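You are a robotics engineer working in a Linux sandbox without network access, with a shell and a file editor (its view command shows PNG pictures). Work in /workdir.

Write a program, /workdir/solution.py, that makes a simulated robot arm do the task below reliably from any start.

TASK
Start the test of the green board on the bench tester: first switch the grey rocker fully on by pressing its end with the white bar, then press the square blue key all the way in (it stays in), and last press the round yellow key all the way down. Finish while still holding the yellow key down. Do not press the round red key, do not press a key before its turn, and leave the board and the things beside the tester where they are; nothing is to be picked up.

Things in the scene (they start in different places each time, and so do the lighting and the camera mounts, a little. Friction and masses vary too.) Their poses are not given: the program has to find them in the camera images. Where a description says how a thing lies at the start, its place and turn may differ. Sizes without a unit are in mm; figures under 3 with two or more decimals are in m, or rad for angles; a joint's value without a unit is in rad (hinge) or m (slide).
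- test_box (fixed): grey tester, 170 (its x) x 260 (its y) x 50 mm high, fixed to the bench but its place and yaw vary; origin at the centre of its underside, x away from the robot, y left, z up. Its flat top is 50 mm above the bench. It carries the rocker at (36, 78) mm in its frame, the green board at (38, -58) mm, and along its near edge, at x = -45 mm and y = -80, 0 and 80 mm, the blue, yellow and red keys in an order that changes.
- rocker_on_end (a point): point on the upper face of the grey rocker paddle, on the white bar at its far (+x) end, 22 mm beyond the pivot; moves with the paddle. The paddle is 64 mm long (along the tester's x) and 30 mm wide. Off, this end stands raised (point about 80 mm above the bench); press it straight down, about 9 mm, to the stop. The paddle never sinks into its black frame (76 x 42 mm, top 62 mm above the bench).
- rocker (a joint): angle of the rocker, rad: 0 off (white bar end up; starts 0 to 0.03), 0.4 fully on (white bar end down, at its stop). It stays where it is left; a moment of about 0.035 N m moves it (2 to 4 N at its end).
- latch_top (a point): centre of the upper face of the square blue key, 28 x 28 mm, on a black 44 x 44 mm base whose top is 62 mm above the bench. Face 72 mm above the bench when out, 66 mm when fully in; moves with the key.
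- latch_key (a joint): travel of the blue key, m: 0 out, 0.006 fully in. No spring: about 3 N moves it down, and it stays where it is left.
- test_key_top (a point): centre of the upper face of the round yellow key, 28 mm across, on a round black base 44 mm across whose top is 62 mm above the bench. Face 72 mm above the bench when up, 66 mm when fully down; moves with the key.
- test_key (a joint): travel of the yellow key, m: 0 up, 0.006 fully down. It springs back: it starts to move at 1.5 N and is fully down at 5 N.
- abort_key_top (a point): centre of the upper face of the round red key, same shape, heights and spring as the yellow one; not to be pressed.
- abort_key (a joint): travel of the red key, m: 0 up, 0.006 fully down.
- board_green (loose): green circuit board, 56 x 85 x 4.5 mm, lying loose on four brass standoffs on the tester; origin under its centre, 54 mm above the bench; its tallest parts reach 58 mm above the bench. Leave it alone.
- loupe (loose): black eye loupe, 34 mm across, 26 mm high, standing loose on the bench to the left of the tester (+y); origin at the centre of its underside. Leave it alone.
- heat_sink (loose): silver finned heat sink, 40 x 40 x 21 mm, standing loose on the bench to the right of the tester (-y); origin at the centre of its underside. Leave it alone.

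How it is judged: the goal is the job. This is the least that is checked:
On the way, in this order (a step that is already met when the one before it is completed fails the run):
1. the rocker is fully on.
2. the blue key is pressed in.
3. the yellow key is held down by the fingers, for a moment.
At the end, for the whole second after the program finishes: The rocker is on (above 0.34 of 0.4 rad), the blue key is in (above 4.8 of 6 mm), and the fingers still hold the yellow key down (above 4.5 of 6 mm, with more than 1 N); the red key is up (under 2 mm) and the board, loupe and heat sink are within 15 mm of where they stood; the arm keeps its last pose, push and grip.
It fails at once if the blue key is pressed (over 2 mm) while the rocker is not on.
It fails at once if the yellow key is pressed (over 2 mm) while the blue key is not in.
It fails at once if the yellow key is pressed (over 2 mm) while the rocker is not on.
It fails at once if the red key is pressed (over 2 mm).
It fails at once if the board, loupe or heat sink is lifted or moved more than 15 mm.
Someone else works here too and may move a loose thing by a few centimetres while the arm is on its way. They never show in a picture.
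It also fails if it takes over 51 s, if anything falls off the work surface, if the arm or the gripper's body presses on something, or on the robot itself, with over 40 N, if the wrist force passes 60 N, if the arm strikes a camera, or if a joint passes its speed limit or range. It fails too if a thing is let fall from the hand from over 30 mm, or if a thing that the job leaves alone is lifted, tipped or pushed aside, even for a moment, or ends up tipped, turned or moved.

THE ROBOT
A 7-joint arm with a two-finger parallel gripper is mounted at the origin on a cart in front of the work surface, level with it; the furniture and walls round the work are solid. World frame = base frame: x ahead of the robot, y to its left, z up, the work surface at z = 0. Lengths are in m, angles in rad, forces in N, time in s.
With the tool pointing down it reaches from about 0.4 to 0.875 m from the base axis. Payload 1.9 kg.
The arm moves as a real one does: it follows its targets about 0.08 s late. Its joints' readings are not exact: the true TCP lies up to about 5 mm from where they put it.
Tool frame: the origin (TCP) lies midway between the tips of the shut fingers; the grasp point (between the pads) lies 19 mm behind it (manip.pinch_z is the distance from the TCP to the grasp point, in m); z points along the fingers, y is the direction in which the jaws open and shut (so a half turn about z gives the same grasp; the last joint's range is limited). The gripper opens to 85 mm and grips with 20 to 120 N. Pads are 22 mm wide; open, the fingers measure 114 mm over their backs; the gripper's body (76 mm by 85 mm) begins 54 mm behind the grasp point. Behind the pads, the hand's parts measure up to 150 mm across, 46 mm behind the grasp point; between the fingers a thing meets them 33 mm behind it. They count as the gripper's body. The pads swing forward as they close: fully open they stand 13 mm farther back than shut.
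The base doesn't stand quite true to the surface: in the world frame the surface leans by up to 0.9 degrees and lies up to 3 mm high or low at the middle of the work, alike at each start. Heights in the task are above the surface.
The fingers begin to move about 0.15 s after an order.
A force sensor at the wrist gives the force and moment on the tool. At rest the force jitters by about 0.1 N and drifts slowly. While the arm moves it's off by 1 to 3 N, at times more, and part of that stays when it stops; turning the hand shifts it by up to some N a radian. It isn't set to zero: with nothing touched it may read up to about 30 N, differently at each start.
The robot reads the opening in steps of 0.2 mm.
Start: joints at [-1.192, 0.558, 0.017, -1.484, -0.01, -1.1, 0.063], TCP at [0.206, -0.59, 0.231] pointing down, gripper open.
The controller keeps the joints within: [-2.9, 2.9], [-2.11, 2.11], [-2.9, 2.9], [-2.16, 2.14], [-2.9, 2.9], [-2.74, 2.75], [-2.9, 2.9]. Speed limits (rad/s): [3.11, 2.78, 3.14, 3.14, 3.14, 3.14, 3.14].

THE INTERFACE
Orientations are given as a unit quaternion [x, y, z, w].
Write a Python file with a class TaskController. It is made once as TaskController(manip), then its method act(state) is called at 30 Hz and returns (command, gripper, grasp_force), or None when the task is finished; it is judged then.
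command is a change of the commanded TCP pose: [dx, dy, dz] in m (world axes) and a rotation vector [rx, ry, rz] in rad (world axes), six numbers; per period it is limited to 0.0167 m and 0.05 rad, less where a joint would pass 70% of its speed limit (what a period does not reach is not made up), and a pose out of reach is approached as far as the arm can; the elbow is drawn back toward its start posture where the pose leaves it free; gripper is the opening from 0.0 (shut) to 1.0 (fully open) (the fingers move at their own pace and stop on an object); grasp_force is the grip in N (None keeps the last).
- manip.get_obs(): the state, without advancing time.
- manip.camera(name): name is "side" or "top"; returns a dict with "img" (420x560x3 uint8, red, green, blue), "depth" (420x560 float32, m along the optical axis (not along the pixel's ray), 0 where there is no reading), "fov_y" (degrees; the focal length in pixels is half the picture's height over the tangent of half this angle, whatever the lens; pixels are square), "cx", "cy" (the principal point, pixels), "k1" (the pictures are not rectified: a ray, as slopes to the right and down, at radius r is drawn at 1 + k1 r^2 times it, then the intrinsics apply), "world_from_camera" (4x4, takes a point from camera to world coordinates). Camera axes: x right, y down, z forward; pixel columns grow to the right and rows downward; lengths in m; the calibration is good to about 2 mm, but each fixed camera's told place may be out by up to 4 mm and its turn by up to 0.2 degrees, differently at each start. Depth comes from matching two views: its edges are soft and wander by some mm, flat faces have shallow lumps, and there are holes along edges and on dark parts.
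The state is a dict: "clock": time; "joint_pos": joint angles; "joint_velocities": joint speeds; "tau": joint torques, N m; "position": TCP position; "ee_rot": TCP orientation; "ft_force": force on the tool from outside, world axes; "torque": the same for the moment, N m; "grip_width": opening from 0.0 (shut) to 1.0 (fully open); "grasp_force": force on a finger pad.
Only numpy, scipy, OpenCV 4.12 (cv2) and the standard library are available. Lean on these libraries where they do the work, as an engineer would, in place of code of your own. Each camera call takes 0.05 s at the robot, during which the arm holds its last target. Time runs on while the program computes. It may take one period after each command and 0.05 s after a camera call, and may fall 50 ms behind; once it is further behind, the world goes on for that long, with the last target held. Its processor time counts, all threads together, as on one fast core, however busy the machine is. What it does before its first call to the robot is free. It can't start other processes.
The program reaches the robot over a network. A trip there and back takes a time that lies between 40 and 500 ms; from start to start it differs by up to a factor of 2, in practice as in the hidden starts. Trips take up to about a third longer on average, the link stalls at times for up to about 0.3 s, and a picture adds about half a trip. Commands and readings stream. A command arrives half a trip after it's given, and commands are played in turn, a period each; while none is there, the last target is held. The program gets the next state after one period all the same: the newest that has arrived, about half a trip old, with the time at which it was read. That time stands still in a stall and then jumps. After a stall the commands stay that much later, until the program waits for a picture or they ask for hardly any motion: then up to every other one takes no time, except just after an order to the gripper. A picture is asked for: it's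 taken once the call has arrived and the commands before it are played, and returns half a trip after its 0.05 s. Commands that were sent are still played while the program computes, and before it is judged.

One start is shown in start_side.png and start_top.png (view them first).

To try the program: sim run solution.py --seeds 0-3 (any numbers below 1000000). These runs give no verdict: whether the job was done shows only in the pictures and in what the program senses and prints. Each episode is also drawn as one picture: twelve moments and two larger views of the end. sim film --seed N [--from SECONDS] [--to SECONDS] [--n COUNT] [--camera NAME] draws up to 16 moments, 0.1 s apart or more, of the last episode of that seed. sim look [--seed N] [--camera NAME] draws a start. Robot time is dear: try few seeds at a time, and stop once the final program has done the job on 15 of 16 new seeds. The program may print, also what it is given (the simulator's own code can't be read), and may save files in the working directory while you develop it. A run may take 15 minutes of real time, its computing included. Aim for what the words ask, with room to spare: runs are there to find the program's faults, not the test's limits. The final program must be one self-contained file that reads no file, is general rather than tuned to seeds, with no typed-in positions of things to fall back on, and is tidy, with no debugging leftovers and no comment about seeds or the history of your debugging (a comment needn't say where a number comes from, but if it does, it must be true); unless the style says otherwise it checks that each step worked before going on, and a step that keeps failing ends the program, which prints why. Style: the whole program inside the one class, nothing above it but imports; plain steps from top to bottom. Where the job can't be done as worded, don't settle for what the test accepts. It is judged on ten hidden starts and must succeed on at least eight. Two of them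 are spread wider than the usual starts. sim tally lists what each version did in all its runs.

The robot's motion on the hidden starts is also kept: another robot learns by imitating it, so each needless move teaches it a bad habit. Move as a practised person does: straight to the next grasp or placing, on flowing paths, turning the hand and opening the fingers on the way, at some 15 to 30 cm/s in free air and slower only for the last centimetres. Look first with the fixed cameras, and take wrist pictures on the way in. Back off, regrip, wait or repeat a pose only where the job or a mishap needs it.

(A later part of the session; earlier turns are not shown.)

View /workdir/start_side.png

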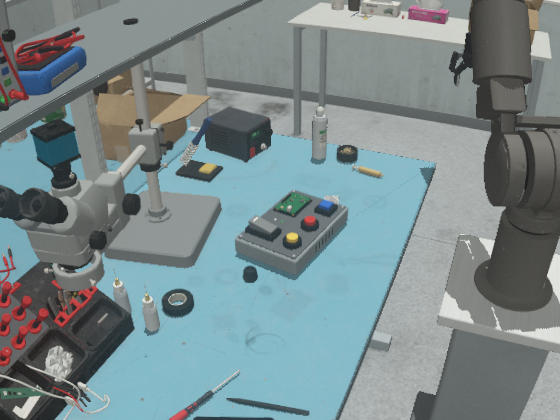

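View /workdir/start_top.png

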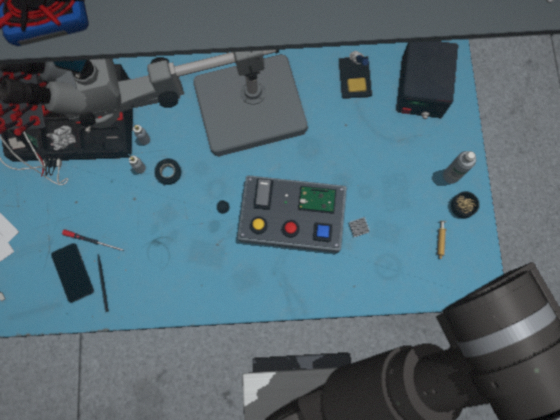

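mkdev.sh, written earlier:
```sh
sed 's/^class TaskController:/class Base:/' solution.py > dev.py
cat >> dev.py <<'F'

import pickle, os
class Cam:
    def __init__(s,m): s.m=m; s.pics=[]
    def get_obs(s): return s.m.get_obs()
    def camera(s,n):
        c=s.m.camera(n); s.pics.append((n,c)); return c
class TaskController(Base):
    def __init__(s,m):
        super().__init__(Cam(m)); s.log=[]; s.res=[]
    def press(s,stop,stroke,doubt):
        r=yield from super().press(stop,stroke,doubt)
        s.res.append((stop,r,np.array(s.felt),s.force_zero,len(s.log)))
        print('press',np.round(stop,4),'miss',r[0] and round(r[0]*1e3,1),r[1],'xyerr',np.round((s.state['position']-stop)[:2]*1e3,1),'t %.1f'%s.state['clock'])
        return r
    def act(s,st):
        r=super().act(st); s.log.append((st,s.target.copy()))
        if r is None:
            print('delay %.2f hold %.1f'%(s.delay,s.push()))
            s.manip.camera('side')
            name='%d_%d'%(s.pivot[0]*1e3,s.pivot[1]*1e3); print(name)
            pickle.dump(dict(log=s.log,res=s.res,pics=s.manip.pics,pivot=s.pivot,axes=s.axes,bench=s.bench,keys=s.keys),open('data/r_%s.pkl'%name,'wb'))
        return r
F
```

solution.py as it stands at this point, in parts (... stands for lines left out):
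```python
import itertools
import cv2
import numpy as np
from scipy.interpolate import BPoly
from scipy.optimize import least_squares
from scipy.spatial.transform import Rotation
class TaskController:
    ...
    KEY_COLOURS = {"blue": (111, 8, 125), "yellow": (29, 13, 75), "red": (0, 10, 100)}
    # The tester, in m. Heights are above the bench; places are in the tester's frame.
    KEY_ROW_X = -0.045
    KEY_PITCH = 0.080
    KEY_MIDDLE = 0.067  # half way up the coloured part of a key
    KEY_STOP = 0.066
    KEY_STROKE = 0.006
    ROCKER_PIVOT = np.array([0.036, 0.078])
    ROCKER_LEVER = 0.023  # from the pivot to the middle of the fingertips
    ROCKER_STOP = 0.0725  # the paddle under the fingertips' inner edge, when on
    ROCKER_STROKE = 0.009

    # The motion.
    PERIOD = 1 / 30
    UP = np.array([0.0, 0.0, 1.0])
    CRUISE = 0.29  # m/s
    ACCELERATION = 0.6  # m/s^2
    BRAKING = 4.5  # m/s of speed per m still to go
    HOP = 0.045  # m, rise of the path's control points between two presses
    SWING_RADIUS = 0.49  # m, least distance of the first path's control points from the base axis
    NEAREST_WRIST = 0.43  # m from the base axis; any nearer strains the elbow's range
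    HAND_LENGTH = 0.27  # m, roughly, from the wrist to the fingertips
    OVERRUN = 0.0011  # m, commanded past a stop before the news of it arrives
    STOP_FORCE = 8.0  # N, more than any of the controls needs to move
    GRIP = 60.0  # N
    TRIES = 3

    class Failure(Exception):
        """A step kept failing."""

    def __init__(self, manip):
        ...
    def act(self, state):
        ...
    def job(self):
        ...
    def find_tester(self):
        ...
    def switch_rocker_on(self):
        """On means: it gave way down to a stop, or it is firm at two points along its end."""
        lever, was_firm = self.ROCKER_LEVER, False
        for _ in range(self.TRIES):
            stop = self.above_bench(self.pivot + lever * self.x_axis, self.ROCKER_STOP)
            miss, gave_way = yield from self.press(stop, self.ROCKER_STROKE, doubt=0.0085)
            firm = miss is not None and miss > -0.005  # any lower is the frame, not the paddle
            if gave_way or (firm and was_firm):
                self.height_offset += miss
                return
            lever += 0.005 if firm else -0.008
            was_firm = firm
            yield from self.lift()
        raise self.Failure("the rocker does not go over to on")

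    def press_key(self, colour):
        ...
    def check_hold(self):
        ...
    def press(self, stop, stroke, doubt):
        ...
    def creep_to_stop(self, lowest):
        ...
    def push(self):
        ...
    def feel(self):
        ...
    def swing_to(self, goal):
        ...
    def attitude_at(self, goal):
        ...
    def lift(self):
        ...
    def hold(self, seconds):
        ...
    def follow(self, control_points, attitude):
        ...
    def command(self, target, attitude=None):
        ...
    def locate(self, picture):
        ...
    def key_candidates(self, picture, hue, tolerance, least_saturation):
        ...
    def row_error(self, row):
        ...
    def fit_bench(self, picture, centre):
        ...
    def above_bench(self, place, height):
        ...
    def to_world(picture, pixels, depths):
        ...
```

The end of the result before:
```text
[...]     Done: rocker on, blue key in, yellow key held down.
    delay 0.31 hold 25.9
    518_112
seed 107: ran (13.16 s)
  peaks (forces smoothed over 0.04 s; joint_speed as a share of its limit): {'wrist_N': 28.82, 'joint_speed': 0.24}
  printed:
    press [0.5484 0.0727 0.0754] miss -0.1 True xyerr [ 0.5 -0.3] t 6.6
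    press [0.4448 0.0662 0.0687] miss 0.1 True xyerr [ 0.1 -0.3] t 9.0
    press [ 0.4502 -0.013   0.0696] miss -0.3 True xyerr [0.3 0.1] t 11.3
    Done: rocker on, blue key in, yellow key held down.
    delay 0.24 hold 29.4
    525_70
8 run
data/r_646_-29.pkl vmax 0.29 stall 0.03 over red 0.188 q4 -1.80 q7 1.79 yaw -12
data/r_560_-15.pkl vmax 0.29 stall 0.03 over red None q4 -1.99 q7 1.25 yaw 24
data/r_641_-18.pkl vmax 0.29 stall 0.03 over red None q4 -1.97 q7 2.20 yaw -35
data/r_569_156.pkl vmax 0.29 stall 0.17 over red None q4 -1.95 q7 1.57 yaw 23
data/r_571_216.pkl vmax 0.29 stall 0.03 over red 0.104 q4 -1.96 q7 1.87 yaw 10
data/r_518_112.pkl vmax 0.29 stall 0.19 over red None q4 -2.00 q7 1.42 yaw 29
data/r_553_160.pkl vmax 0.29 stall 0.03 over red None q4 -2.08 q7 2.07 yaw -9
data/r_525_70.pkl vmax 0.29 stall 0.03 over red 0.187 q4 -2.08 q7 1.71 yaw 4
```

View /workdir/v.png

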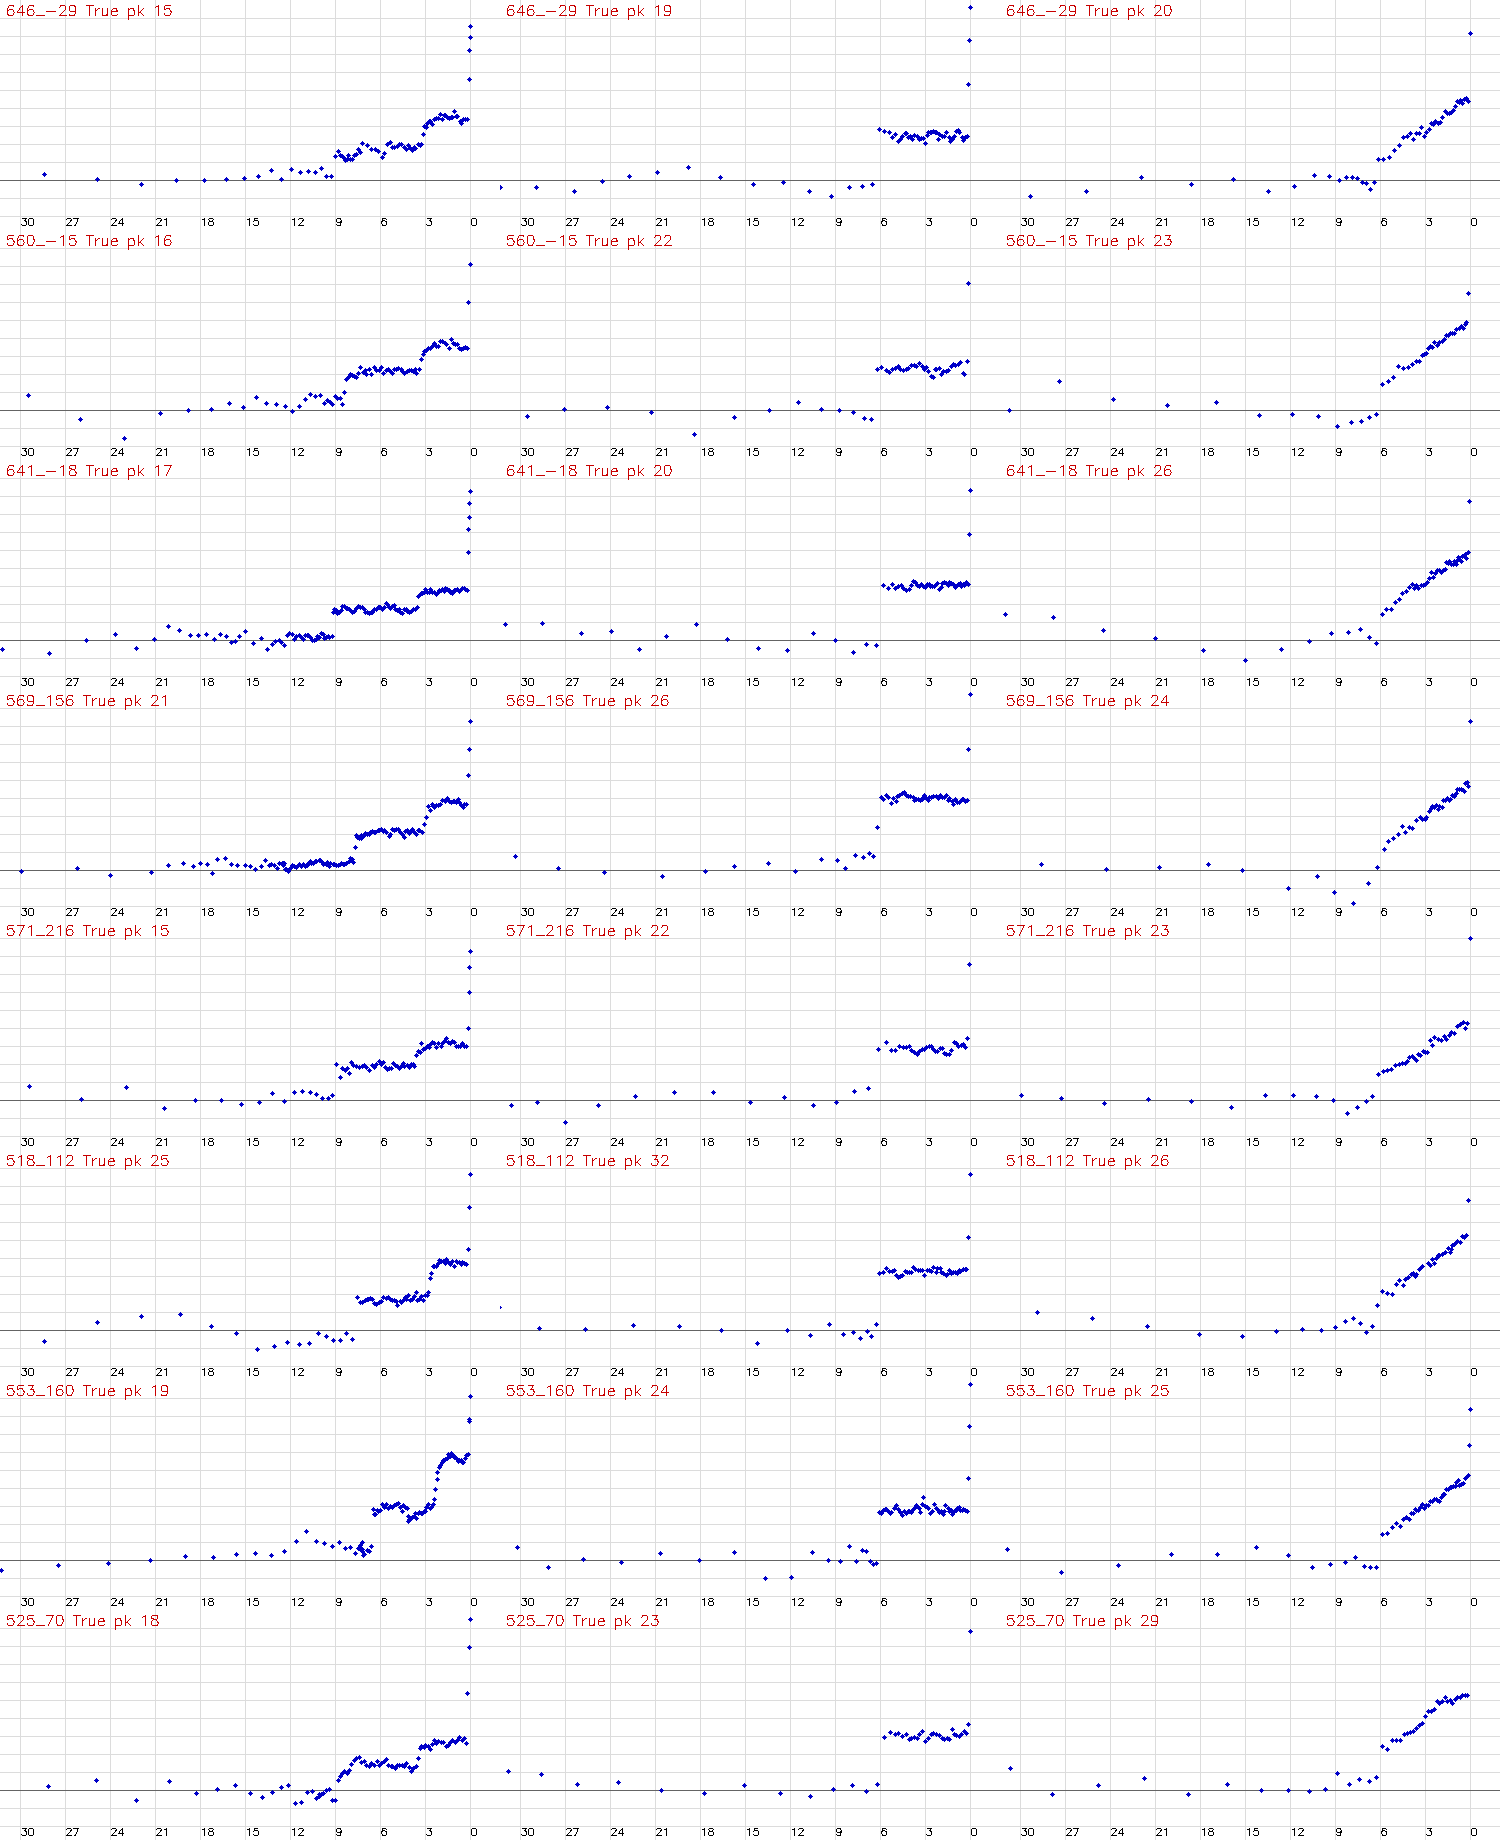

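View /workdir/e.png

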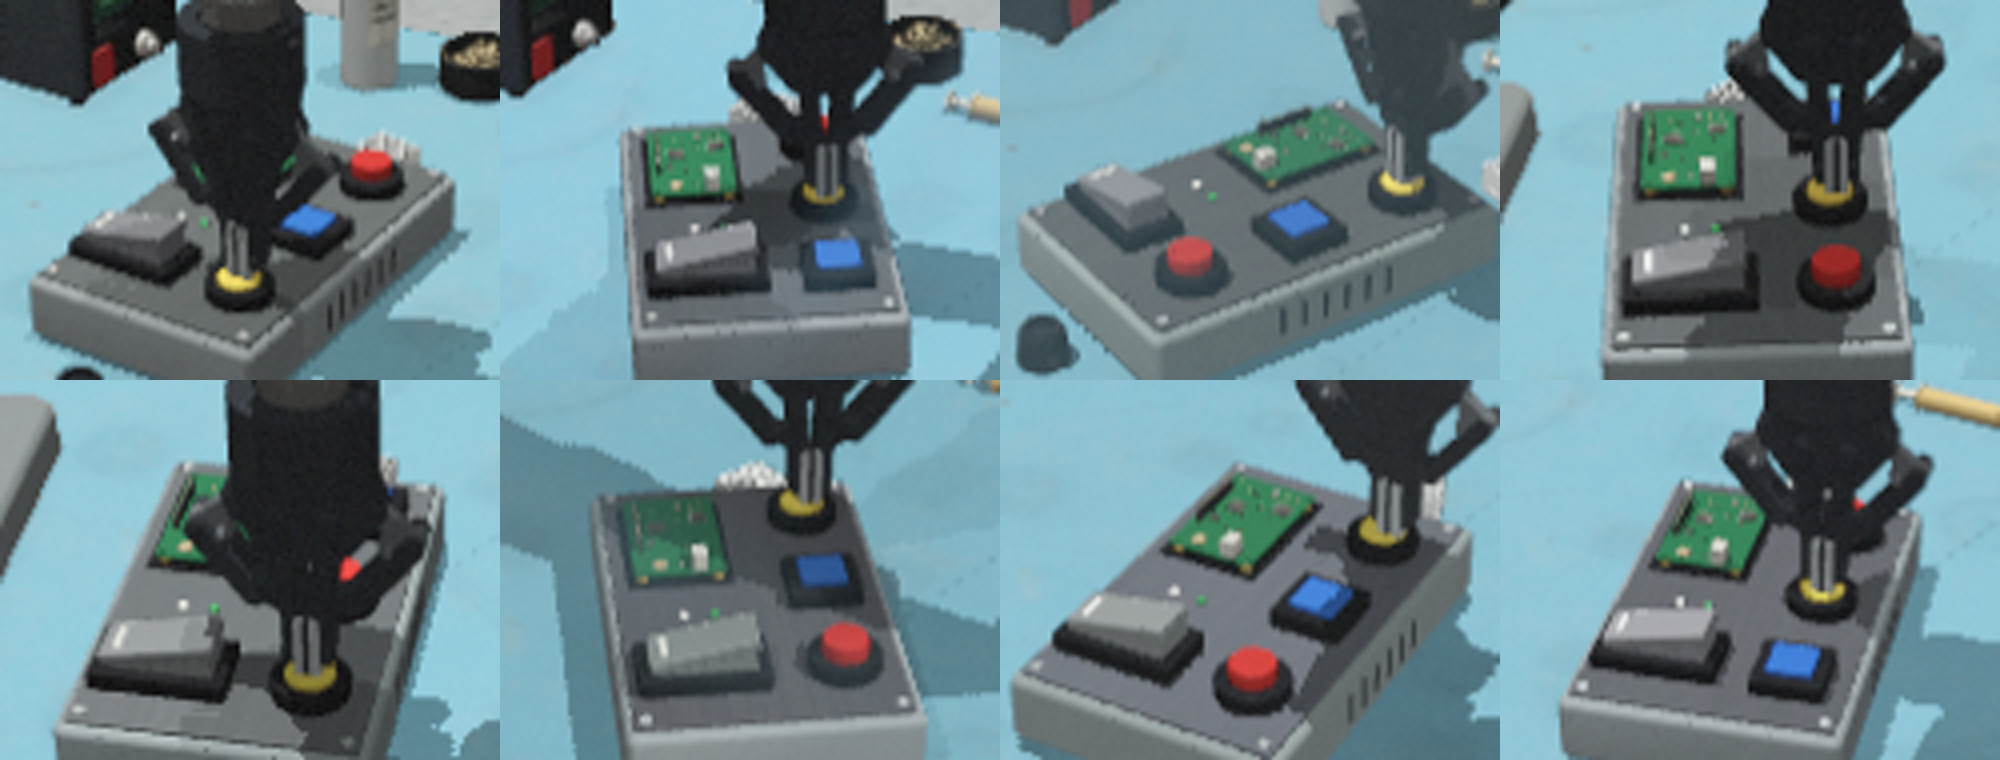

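```bash
cd /workdir; sed -i 's/ROCKER_LEVER = 0.023 /ROCKER_LEVER = 0.026 /; s/STOP_FORCE = 8.0 /STOP_FORCE = 10.0 /; s/lever += 0.005 if firm/lever += 0.004 if firm/' solution.py; bash mkdev.sh; sim run dev.py --seeds 104 | grep -v drawn;  sim run dev.py --seeds 102 | grep -v drawn; python3 an.py 2; cat solution.py
```

View /workdir/v.png

```text
seed 104: ran (16.48 s)
  peaks (forces smoothed over 0.04 s; joint_speed as a share of its limit): {'wrist_N': 27.46, 'joint_speed': 0.28}
  printed:
    press [0.5793 0.1561 0.0735] miss 1.8 True xyerr [ 0.4 -0.4] t 7.8
    press [0.4614 0.0961 0.0699] miss -1.4 True xyerr [-0.8 -0.5] t 11.3
    press [0.4485 0.0175 0.0692] miss -0.2 True xyerr [ 0.2 -0.2] t 14.2
    Done: rocker on, blue key in, yellow key held down.
    delay 0.36 hold 27.3
    553_160
1 run
seed 102: ran (16.72 s)
  peaks (forces smoothed over 0.04 s; joint_speed as a share of its limit): {'wrist_N': 26.48, 'joint_speed': 0.35}
  printed:
    press [ 0.6625 -0.0338  0.0789] miss -3.6 True xyerr [ 0.1 -0.4] t 8.8
    press [ 0.53   -0.0352  0.0692] miss 0.3 True xyerr [ 0.  -0.4] t 11.7
    press [ 0.4839 -0.1003  0.07  ] miss -0.0 True xyerr [-0.1 -1.3] t 14.6
    Done: rocker on, blue key in, yellow key held down.
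    delay 0.33 hold 26.6
    641_-18
1 run
data/r_553_160.pkl vmax 0.29 stall 0.03 over red None q4 -2.08 q7 2.07 yaw -9
data/r_641_-18.pkl vmax 0.29 stall 0.03 over red None q4 -1.97 q7 2.20 yaw -35
import itertools

import cv2
import numpy as np
from scipy.interpolate import BPoly
from scipy.optimize import least_squares
from scipy.spatial.transform import Rotation


class TaskController:
    """Presses the rocker, the blue key and the yellow key with the shut fingertips."""

    # Hue, its tolerance and the least saturation, on OpenCV's scales.
    KEY_COLOURS = {"blue": (111, 8, 125), "yellow": (29, 13, 75), "red": (0, 10, 100)}

    # The tester, in m. Heights are above the bench; places are in the tester's frame.
    KEY_ROW_X = -0.045
    KEY_PITCH = 0.080
    KEY_MIDDLE = 0.067  # half way up the coloured part of a key
    KEY_STOP = 0.066
    KEY_STROKE = 0.006
    ROCKER_PIVOT = np.array([0.036, 0.078])
    ROCKER_LEVER = 0.026  # from the pivot to the middle of the fingertips
    ROCKER_STOP = 0.0725  # the paddle under the fingertips' inner edge, when on
    ROCKER_STROKE = 0.009

    # The motion.
    PERIOD = 1 / 30
    UP = np.array([0.0, 0.0, 1.0])
    CRUISE = 0.29  # m/s
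    ACCELERATION = 0.6  # m/s^2
    BRAKING = 4.5  # m/s of speed per m still to go
    HOP = 0.045  # m, rise of the path's control points between two presses
    SWING_RADIUS = 0.49  # m, least distance of the first path's control points from the base axis
    NEAREST_WRIST = 0.43  # m from the base axis; any nearer strains the elbow's range
    HAND_LENGTH = 0.27  # m, roughly, from the wrist to the fingertips
    OVERRUN = 0.0011  # m, commanded past a stop before the news of it arrives
    STOP_FORCE = 10.0  # N, more than any of the controls needs to move
    GRIP = 60.0  # N
    TRIES = 3

    class Failure(Exception):
        """A step kept failing."""

    def __init__(self, manip):
        self.manip = manip
        self.steps = self.job()

    def act(self, state):
        self.state = state
        try:
            return next(self.steps), 0.0, self.GRIP
        except StopIteration:
            print("Done: rocker on, blue key in, yellow key held down.")
        except self.Failure as why:
            print("Stopped:", why)
        return None

    # ---------------------------------------------------------------- the job

    def job(self):
        self.target = np.array(self.state["position"])
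        self.attitude = Rotation.from_quat(self.state["ee_rot"])
        self.height_offset = 0.0  # felt height minus seen height, learnt at each press

        self.find_tester()
        yield from self.switch_rocker_on()
        yield from self.press_key("blue")
        yield from self.press_key("yellow")
        yield from self.check_hold()

    def find_tester(self):
        """Average what the two fixed cameras make of the keys and the bench."""
        for _ in range(self.TRIES):
            top = self.manip.camera("top")
            asked = self.manip.get_obs()["clock"]
            side = self.manip.camera("side")
            picture_time = self.manip.get_obs()["clock"] - asked
            views = [view for view in map(self.locate, (top, side)) if view is not None]
            if views:
                break
        else:
            raise self.Failure("neither camera shows the row of three keys")

        keys, self.bench = (np.mean(part, axis=0) for part in zip(*views))
        self.keys = dict(zip(self.KEY_COLOURS, keys))
        right, _, left = keys[np.argsort(keys[:, 1])]
        y_axis = (left - right) / np.linalg.norm(left - right)
        self.x_axis = np.array([y_axis[1], -y_axis[0]])
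        origin = keys.mean(axis=0) - self.KEY_ROW_X * self.x_axis
        self.pivot = origin + self.ROCKER_PIVOT @ np.array([self.x_axis, y_axis])

        # Fingers down, their tips lying along the white bar.
        self.upright = Rotation.from_matrix(
            np.column_stack([np.append(-y_axis, 0), np.append(-self.x_axis, 0), -self.UP]))

        # A picture takes 0.05 s and one and a half trips; the arm itself adds about 0.1 s.
        self.delay = np.clip((picture_time - 0.05) / 1.5, 0.1, 0.5) + 0.1
        self.creep = self.OVERRUN / self.delay

    def switch_rocker_on(self):
        """On means: it gave way down to a stop, or it is firm at two points along its end."""
        lever, was_firm = self.ROCKER_LEVER, False
        for _ in range(self.TRIES):
            stop = self.above_bench(self.pivot + lever * self.x_axis, self.ROCKER_STOP)
            miss, gave_way = yield from self.press(stop, self.ROCKER_STROKE, doubt=0.0085)
            firm = miss is not None and miss > -0.005  # any lower is the frame, not the paddle
            if gave_way or (firm and was_firm):
                self.height_offset += miss
                return
            lever += 0.004 if firm else -0.008
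            was_firm = firm
            yield from self.lift()
        raise self.Failure("the rocker does not go over to on")

    def press_key(self, colour):
        """Down means: it gave way down to a stop, or the stop is at a pressed key's height."""
        stop = self.above_bench(self.keys[colour], self.KEY_STOP + self.height_offset)
        for _ in range(self.TRIES):
            miss, gave_way = yield from self.press(stop, self.KEY_STROKE, doubt=0.0025)
            if gave_way or (miss is not None and abs(miss) < 0.002):
                self.height_offset += miss
                return
            yield from self.lift()
        raise self.Failure(f"the {colour} key does not go down to its stop")

    def check_hold(self):
        """Let the last commands take effect and see that the push on the key stays."""
        for _ in range(self.TRIES):
            yield from self.hold(self.delay)
            if self.push() > self.STOP_FORCE:
                return
            yield from self.creep_to_stop(lowest=self.target[2] - 0.002)
        raise self.Failure("the yellow key does not stay held down")

    # --------------------------------------------------------------- pressing

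    def press(self, stop, stroke, doubt):
        """Swing over and press down to a stop expected at `stop`, within about `doubt`.

        Returns how far above `stop` it was met (None if it was not), and whether
        the control was felt to give way over its stroke.
        """
        self.felt = []
        yield from self.swing_to(stop + doubt * self.UP)
        clear = [force for height, force in self.felt if height > stop[2] + doubt + stroke]
        self.force_zero = np.median(clear[-8:])
        if not (yield from self.creep_to_stop(lowest=stop[2] - doubt - 0.003)):
            return None, False

        heights, forces = np.array(self.felt).T
        coming_down = np.arange(len(heights)) >= heights.argmax()
        strokes_left = (heights - heights[-1]) / stroke
        free = forces[coming_down & (strokes_left > 1.15)][-6:]
        loaded = forces[coming_down & (strokes_left > 0.4) & (strokes_left < 0.8)]
        gave_way = free.size > 0 and loaded.size > 0 and np.median(loaded) - np.median(free) > 0.6
        return heights[-1] - stop[2], gave_way

    def creep_to_stop(self, lowest):
        """Sink slowly until something hard is felt; tell whether it was."""
        clock = None
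        while self.push() < self.STOP_FORCE:
            if self.state["position"][2] < lowest or self.target[2] < lowest - 0.005:
                return False
            fresh = self.state["clock"] != clock  # never press on blind while the link stalls
            clock = self.state["clock"]
            yield self.command(self.target - fresh * self.creep * self.PERIOD * self.UP)
            self.feel()
        return True

    def push(self):
        """The upward force on the fingers, in N."""
        return self.state["ft_force"][2] - self.force_zero

    def feel(self):
        """Note the height and the raw upward force."""
        self.felt.append((self.state["position"][2], self.state["ft_force"][2]))

    # ----------------------------------------------------------------- moving

    def swing_to(self, goal):
        """One curve that comes straight down on the goal."""
        start = self.target
        across = np.append(goal[:2] - start[:2], 0)
        rise = min(self.HOP, 0.6 * np.linalg.norm(across)) * self.UP
        if start[2] > goal[2] + 2 * self.HOP:  # from on high: over the clutter, wide of the base
            level = start + np.outer([0.3, 0.6], across)
            radii = np.linalg.norm(level[:, :2], axis=1, keepdims=True)
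            level[:, :2] *= np.maximum(1.0, self.SWING_RADIUS / radii)
            via = [*level, goal + 2 * rise, goal + rise]
        else:
            via = [start + 0.6 * rise, start + rise, goal + rise, goal + 0.6 * rise]
        yield from self.follow([start, *via, goal], self.attitude_at(goal))

    def attitude_at(self, goal):
        """Upright, or with the wrist leaning outward where the goal is very near the base."""
        radius = np.linalg.norm(goal[:2])
        lean = max(0.0, self.NEAREST_WRIST - radius) / self.HAND_LENGTH
        return Rotation.from_rotvec(lean * np.cross(self.UP, goal) / radius) * self.upright

    def lift(self):
        """After a doubtful press: rise clear, settle, and go on from where the arm really is."""
        yield from self.follow([self.target, self.target + self.HOP * self.UP], self.attitude)
        yield from self.hold(1.5 * self.delay)
        self.target = np.array(self.state["position"])

    def hold(self, seconds):
        for _ in range(round(seconds / self.PERIOD)):
            yield self.command(self.target)

    def follow(self, control_points, attitude):
        """Run along a Bezier curve, turning the hand on the way, and end at creeping speed."""
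        points = BPoly(np.array(control_points)[:, None], [0, 1])(np.linspace(0, 1, 400))
        along = np.append(0, np.cumsum(np.linalg.norm(np.diff(points, axis=0), axis=1)))
        first = self.attitude
        turn = (attitude * first.inv()).as_rotvec()
        gone = 0.0
        while gone < along[-1]:
            limits = [self.CRUISE,
                      0.015 + np.sqrt(2 * self.ACCELERATION * gone),
                      self.creep + self.BRAKING * (along[-1] - gone)]
            gone += self.PERIOD / np.linalg.norm(np.reciprocal(limits), 4)  # a smooth minimum
            share = min(gone / (0.85 * along[-1]), 1.0)
            yield self.command(np.array([np.interp(gone, along, axis) for axis in points.T]),
                               Rotation.from_rotvec(turn * share**2 * (3 - 2 * share)) * first)
            self.feel()

    def command(self, target, attitude=None):
        """The change that takes the commanded pose to the given one."""
        attitude = self.attitude if attitude is None else attitude
        change = np.append(target - self.target, (attitude * self.attitude.inv()).as_rotvec())
        self.target, self.attitude = target, attitude
        return change

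    # ----------------------------------------------------------------- seeing

    def locate(self, picture):
        """The keys' places (blue, yellow, red) and the bench plane in one picture, or None."""
        candidates = [self.key_candidates(picture, *colour) for colour in self.KEY_COLOURS.values()]
        row = min(itertools.product(*candidates), key=self.row_error, default=None)
        if row is None or self.row_error(row) > 0.025:
            return None
        row = np.array(row)
        bench = self.fit_bench(picture, row.mean(axis=0))

        # Depth is poor on small things: slide each key along its ray to its known height.
        eye = picture["world_from_camera"][:3, 3]
        normal = np.append(-bench[:2], 1)
        reach = (bench[2] + self.KEY_MIDDLE - eye @ normal) / ((row - eye) @ normal)
        return (eye + reach[:, None] * (row - eye))[:, :2], bench

    def key_candidates(self, picture, hue, tolerance, least_saturation):
        """Centres of the patches of this colour that have about a key's size and height."""
        hues, saturation, value = cv2.split(cv2.cvtColor(picture["img"], cv2.COLOR_RGB2HSV))
        near_hue = np.abs((hues.astype(np.int16) - hue + 90) % 180 - 90) <= tolerance
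        mask = near_hue & (saturation > least_saturation) & (value > 55)
        _, labels, stats, centres = cv2.connectedComponentsWithStats(mask.astype(np.uint8))
        found = []
        for label in np.flatnonzero((stats[:, 4] > 30) & (stats[:, 4] < 600)):
            depths = picture["depth"][labels == label]
            if depths.any():
                centre = self.to_world(picture, centres[[label]], np.median(depths[depths > 0]))[0]
                if abs(centre[2] - self.KEY_MIDDLE) < 0.025:
                    found.append(centre)
        return found

    def row_error(self, row):
        """How far three points are from being a straight row at the keys' pitch."""
        gaps = sorted(np.linalg.norm((a - b)[:2]) for a, b in itertools.combinations(row, 2))
        return np.abs(np.array(gaps) - self.KEY_PITCH * np.array([1, 1, 2])).max()

    def fit_bench(self, picture, centre):
        """The bench round `centre`, as (a, b, c) of z = a x + b y + c."""
        pixels = 5 * np.argwhere(picture["depth"][::5, ::5])[:, ::-1]
        points = self.to_world(picture, pixels, picture["depth"][pixels[:, 1], pixels[:, 0]])
        near = np.linalg.norm(points[:, :2] - centre[:2], axis=1) < 0.3
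        points = points[near & (np.abs(points[:, 2]) < 0.02)]
        design = np.column_stack([points[:, :2], np.ones(len(points))])
        return least_squares(lambda plane: design @ plane - points[:, 2], np.zeros(3),
                             jac=lambda _: design.copy(), loss="soft_l1", f_scale=0.002).x

    def above_bench(self, place, height):
        return np.append(place, self.bench @ np.append(place, 1) + height)

    @staticmethod
    def to_world(picture, pixels, depths):
        """World points for pixels given as (column, row)."""
        focal = picture["img"].shape[0] / 2 / np.tan(np.radians(picture["fov_y"]) / 2)
        intrinsics = np.array([[focal, 0, picture["cx"]], [0, focal, picture["cy"]], [0, 0, 1]])
        slopes = cv2.undistortPoints(pixels[:, None].astype(float), intrinsics,
                                     np.array([picture["k1"], 0, 0, 0]))[:, 0]
        points = np.column_stack([slopes, np.ones(len(slopes))]) * np.reshape(depths, (-1, 1))
        pose = picture["world_from_camera"]
        return points @ pose[:3, :3].T + pose[:3, 3]
```

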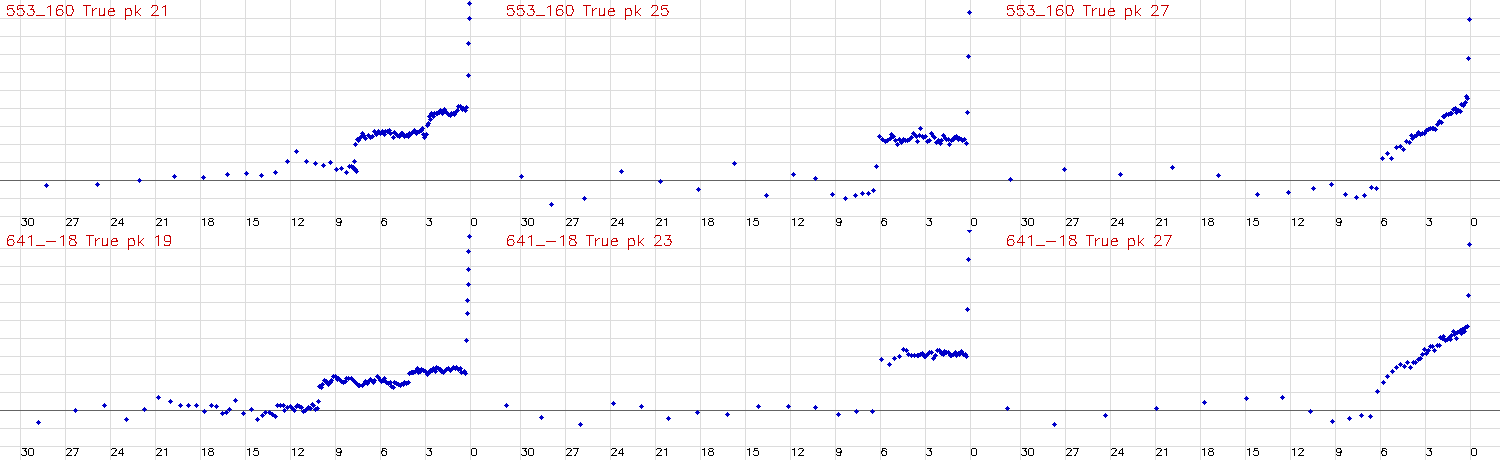

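```bash
cd /workdir; sed -i 's/(strokes_left > 1.15)\]\[-6:\]/(strokes_left > 1.35)][-8:]/' solution.py; grep -n "1.35" solution.py; sim run solution.py --seeds 200-207
```

```text
154:        free = forces[coming_down & (strokes_left > 1.35)][-8:]
seed 200: ran (13.63 s)
  peaks (forces smoothed over 0.04 s; joint_speed as a share of its limit): {'wrist_N': 27.02, 'joint_speed': 0.25}
  printed:
    Done: rocker on, blue key in, yellow key held down.
seed 201: ran (13.07 s)
  peaks (forces smoothed over 0.04 s; joint_speed as a share of its limit): {'wrist_N': 25.5, 'joint_speed': 0.25}
  printed:
    Done: rocker on, blue key in, yellow key held down.
seed 202: ran (13.52 s)
  peaks (forces smoothed over 0.04 s; joint_speed as a share of its limit): {'wrist_N': 30.48, 'joint_speed': 0.2}
  printed:
    Done: rocker on, blue key in, yellow key held down.
seed 203: ran (15.47 s)
  peaks (forces smoothed over 0.04 s; joint_speed as a share of its limit): {'wrist_N': 23.45, 'joint_speed': 0.27}
  printed:
    Done: rocker on, blue key in, yellow key held down.
seed 204: ran (15.91 s)
  peaks (forces smoothed over 0.04 s; joint_speed as a share of its limit): {'wrist_N': 25.45, 'joint_speed': 0.23}
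  printed:
    Done: rocker on, blue key in, yellow key held down.
seed 205: ran (15.25 s)
  peaks (forces smoothed over 0.04 s; joint_speed as a share of its limit): {'wrist_N': 26.88, 'joint_speed': 0.32}
  printed:
    Done: rocker on, blue key in, yellow key held down.
seed 206: ran (15.69 s)
  peaks (forces smoothed over 0.04 s; joint_speed as a share of its limit): {'wrist_N': 24.74, 'joint_speed': 0.31}
  printed:
    Done: rocker on, blue key in, yellow key held down.
seed 207: ran (14.1 s)
  peaks (forces smoothed over 0.04 s; joint_speed as a share of its limit): {'wrist_N': 28.94, 'joint_speed': 0.23}
  printed:
    Done: rocker on, blue key in, yellow key held down.
seed 200 drawn, picture: /workdir/pics/film_33_200.png
seed 201 drawn, picture: /workdir/pics/film_33_201.png
seed 202 drawn, picture: /workdir/pics/film_33_202.png
seed 203 drawn, picture: /workdir/pics/film_33_203.png
seed 204 drawn, picture: /workdir/pics/film_33_204.png
seed 205 drawn, picture: /workdir/pics/film_33_205.png
seed 206 drawn, picture: /workdir/pics/film_33_206.png
seed 207 drawn, picture: /workdir/pics/film_33_207.png
8 run
```

```bash
cd /workdir; sim run solution.py --seeds 208-215 | grep -v -e drawn -e printed; python3 - <<'E'
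import cv2,glob,numpy as np
c=[]
for s in range(200,216):
    im=cv2.imread(glob.glob(f'pics/film_*_{s}.png')[0])[675:,600:]
    a=cv2.resize(im[150:340,190:440],(500,380),interpolation=cv2.INTER_CUBIC); cv2.putText(a,str(s),(5,25),0,.8,(0,0,255),2); c.append(a)
cv2.imwrite('e.png',np.vstack([np.hstack(c[i:i+4]) for i in range(0,16,4)]))
E
sim tally
```

View /workdir/e.png

```text
seed 208: ran (13.95 s)
  peaks (forces smoothed over 0.04 s; joint_speed as a share of its limit): {'wrist_N': 28.02, 'joint_speed': 0.28}
    Done: rocker on, blue key in, yellow key held down.
seed 209: ran (12.97 s)
  peaks (forces smoothed over 0.04 s; joint_speed as a share of its limit): {'wrist_N': 26.31, 'joint_speed': 0.28}
    Done: rocker on, blue key in, yellow key held down.
seed 210: ran (14.32 s)
  peaks (forces smoothed over 0.04 s; joint_speed as a share of its limit): {'wrist_N': 29.15, 'joint_speed': 0.28}
    Done: rocker on, blue key in, yellow key held down.
seed 211: ran (14.55 s)
  peaks (forces smoothed over 0.04 s; joint_speed as a share of its limit): {'wrist_N': 22.23, 'joint_speed': 0.22}
    Done: rocker on, blue key in, yellow key held down.
seed 212: ran (13.57 s)
  peaks (forces smoothed over 0.04 s; joint_speed as a share of its limit): {'wrist_N': 23.4, 'joint_speed': 0.25}
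    Done: rocker on, blue key in, yellow key held down.
seed 213: ran (15.49 s)
  peaks (forces smoothed over 0.04 s; joint_speed as a share of its limit): {'wrist_N': 24.35, 'joint_speed': 0.22}
    Done: rocker on, blue key in, yellow key held down.
seed 214: ran (13.46 s)
  peaks (forces smoothed over 0.04 s; joint_speed as a share of its limit): {'wrist_N': 25.16, 'joint_speed': 0.22}
    Done: rocker on, blue key in, yellow key held down.
seed 215: ran (15.97 s)
  peaks (forces smoothed over 0.04 s; joint_speed as a share of its limit): {'wrist_N': 22.21, 'joint_speed': 0.21}
    Done: rocker on, blue key in, yellow key held down.
8 run
version 1, grab.py: 4 runs, on seeds 0-3; peak wrist force 0 N, highest fall 0 mm, largest shift of a thing to be left alone 0 mm
version 2, probe.py: 1 runs, on seeds 1; peak wrist force 31 N, highest fall 0 mm, largest shift of a thing to be left alone 0 mm
version 3, dev.py: 4 runs, on seeds 0-3; peak wrist force 30 N, highest fall 0 mm, largest shift of a thing to be left alone 0 mm
version 4, fault.py: 1 runs, on seeds 4; peak wrist force 22 N, highest fall 0 mm, largest shift of a thing to be left alone 0 mm
version 5, dev.py: 4 runs, on seeds 5-8; peak wrist force 29 N, highest fall 0 mm, largest shift of a thing to be left alone 0 mm
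version 6, fault.py: 1 runs, on seeds 8; peak wrist force 23 N, highest fall 0 mm, largest shift of a thing to be left alone 0 mm
version 7, dev.py: 8 runs, on seeds 100-107; peak wrist force 30 N, highest fall 0 mm, largest shift of a thing to be left alone 0 mm
version 8, dev.py: 2 runs, on seeds 102,104; peak wrist force 28 N, highest fall 0 mm, largest shift of a thing to be left alone 0 mm
version 9, solution.py as it stands: 16 runs, on seeds 200-215; peak wrist force 30 N, highest fall 0 mm, largest shift of a thing to be left alone 0 mm
```

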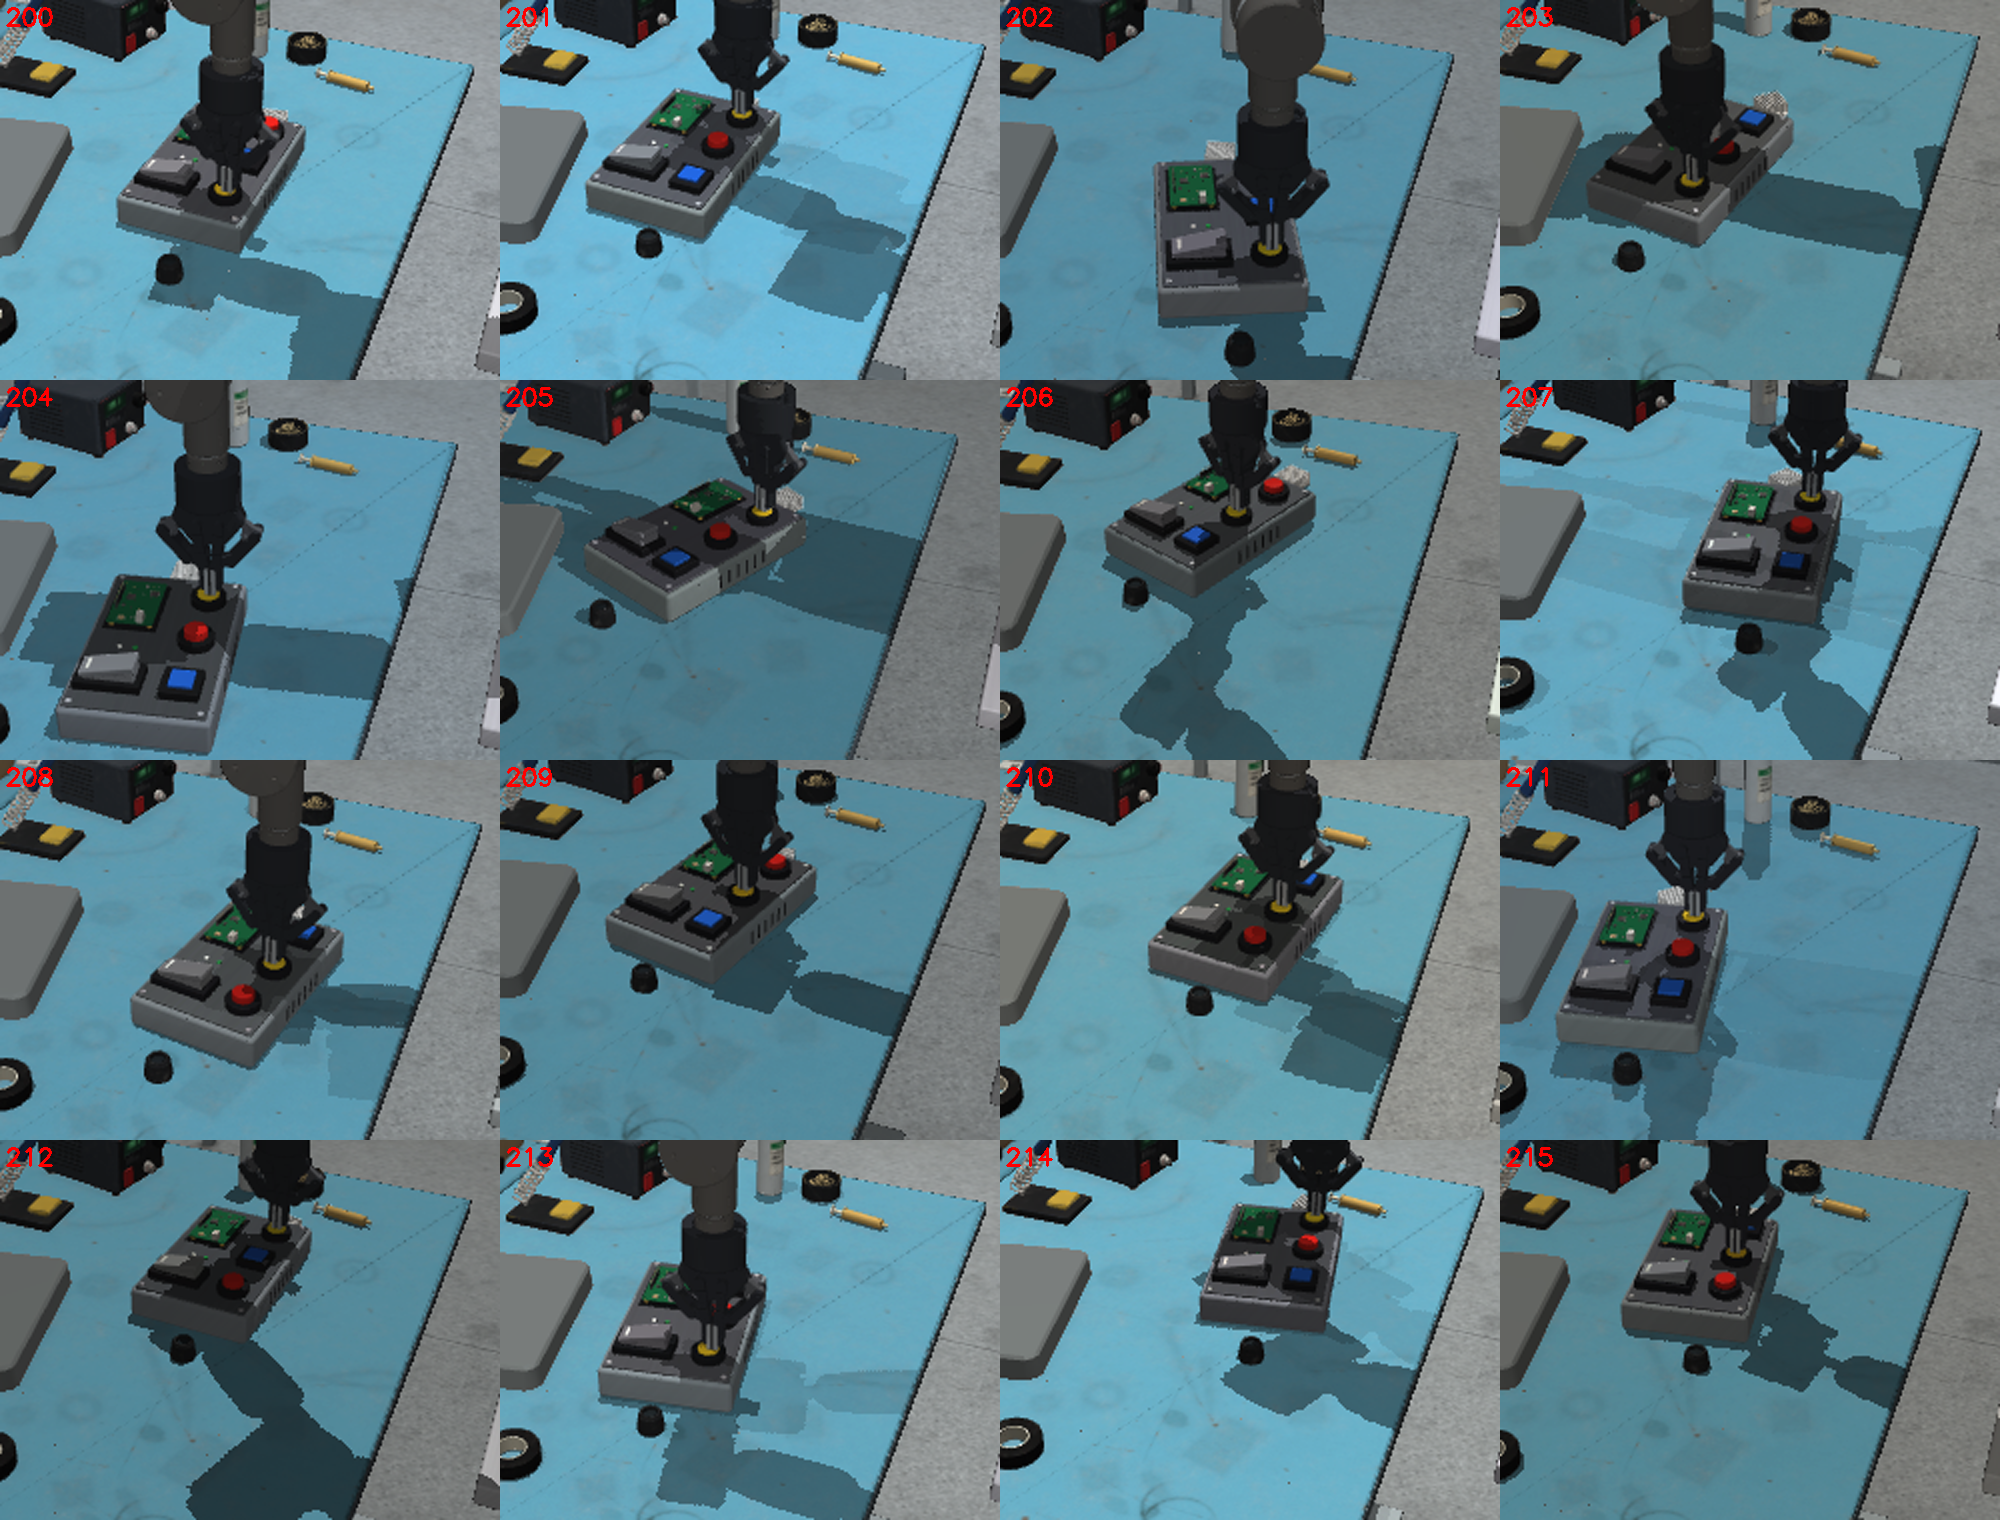

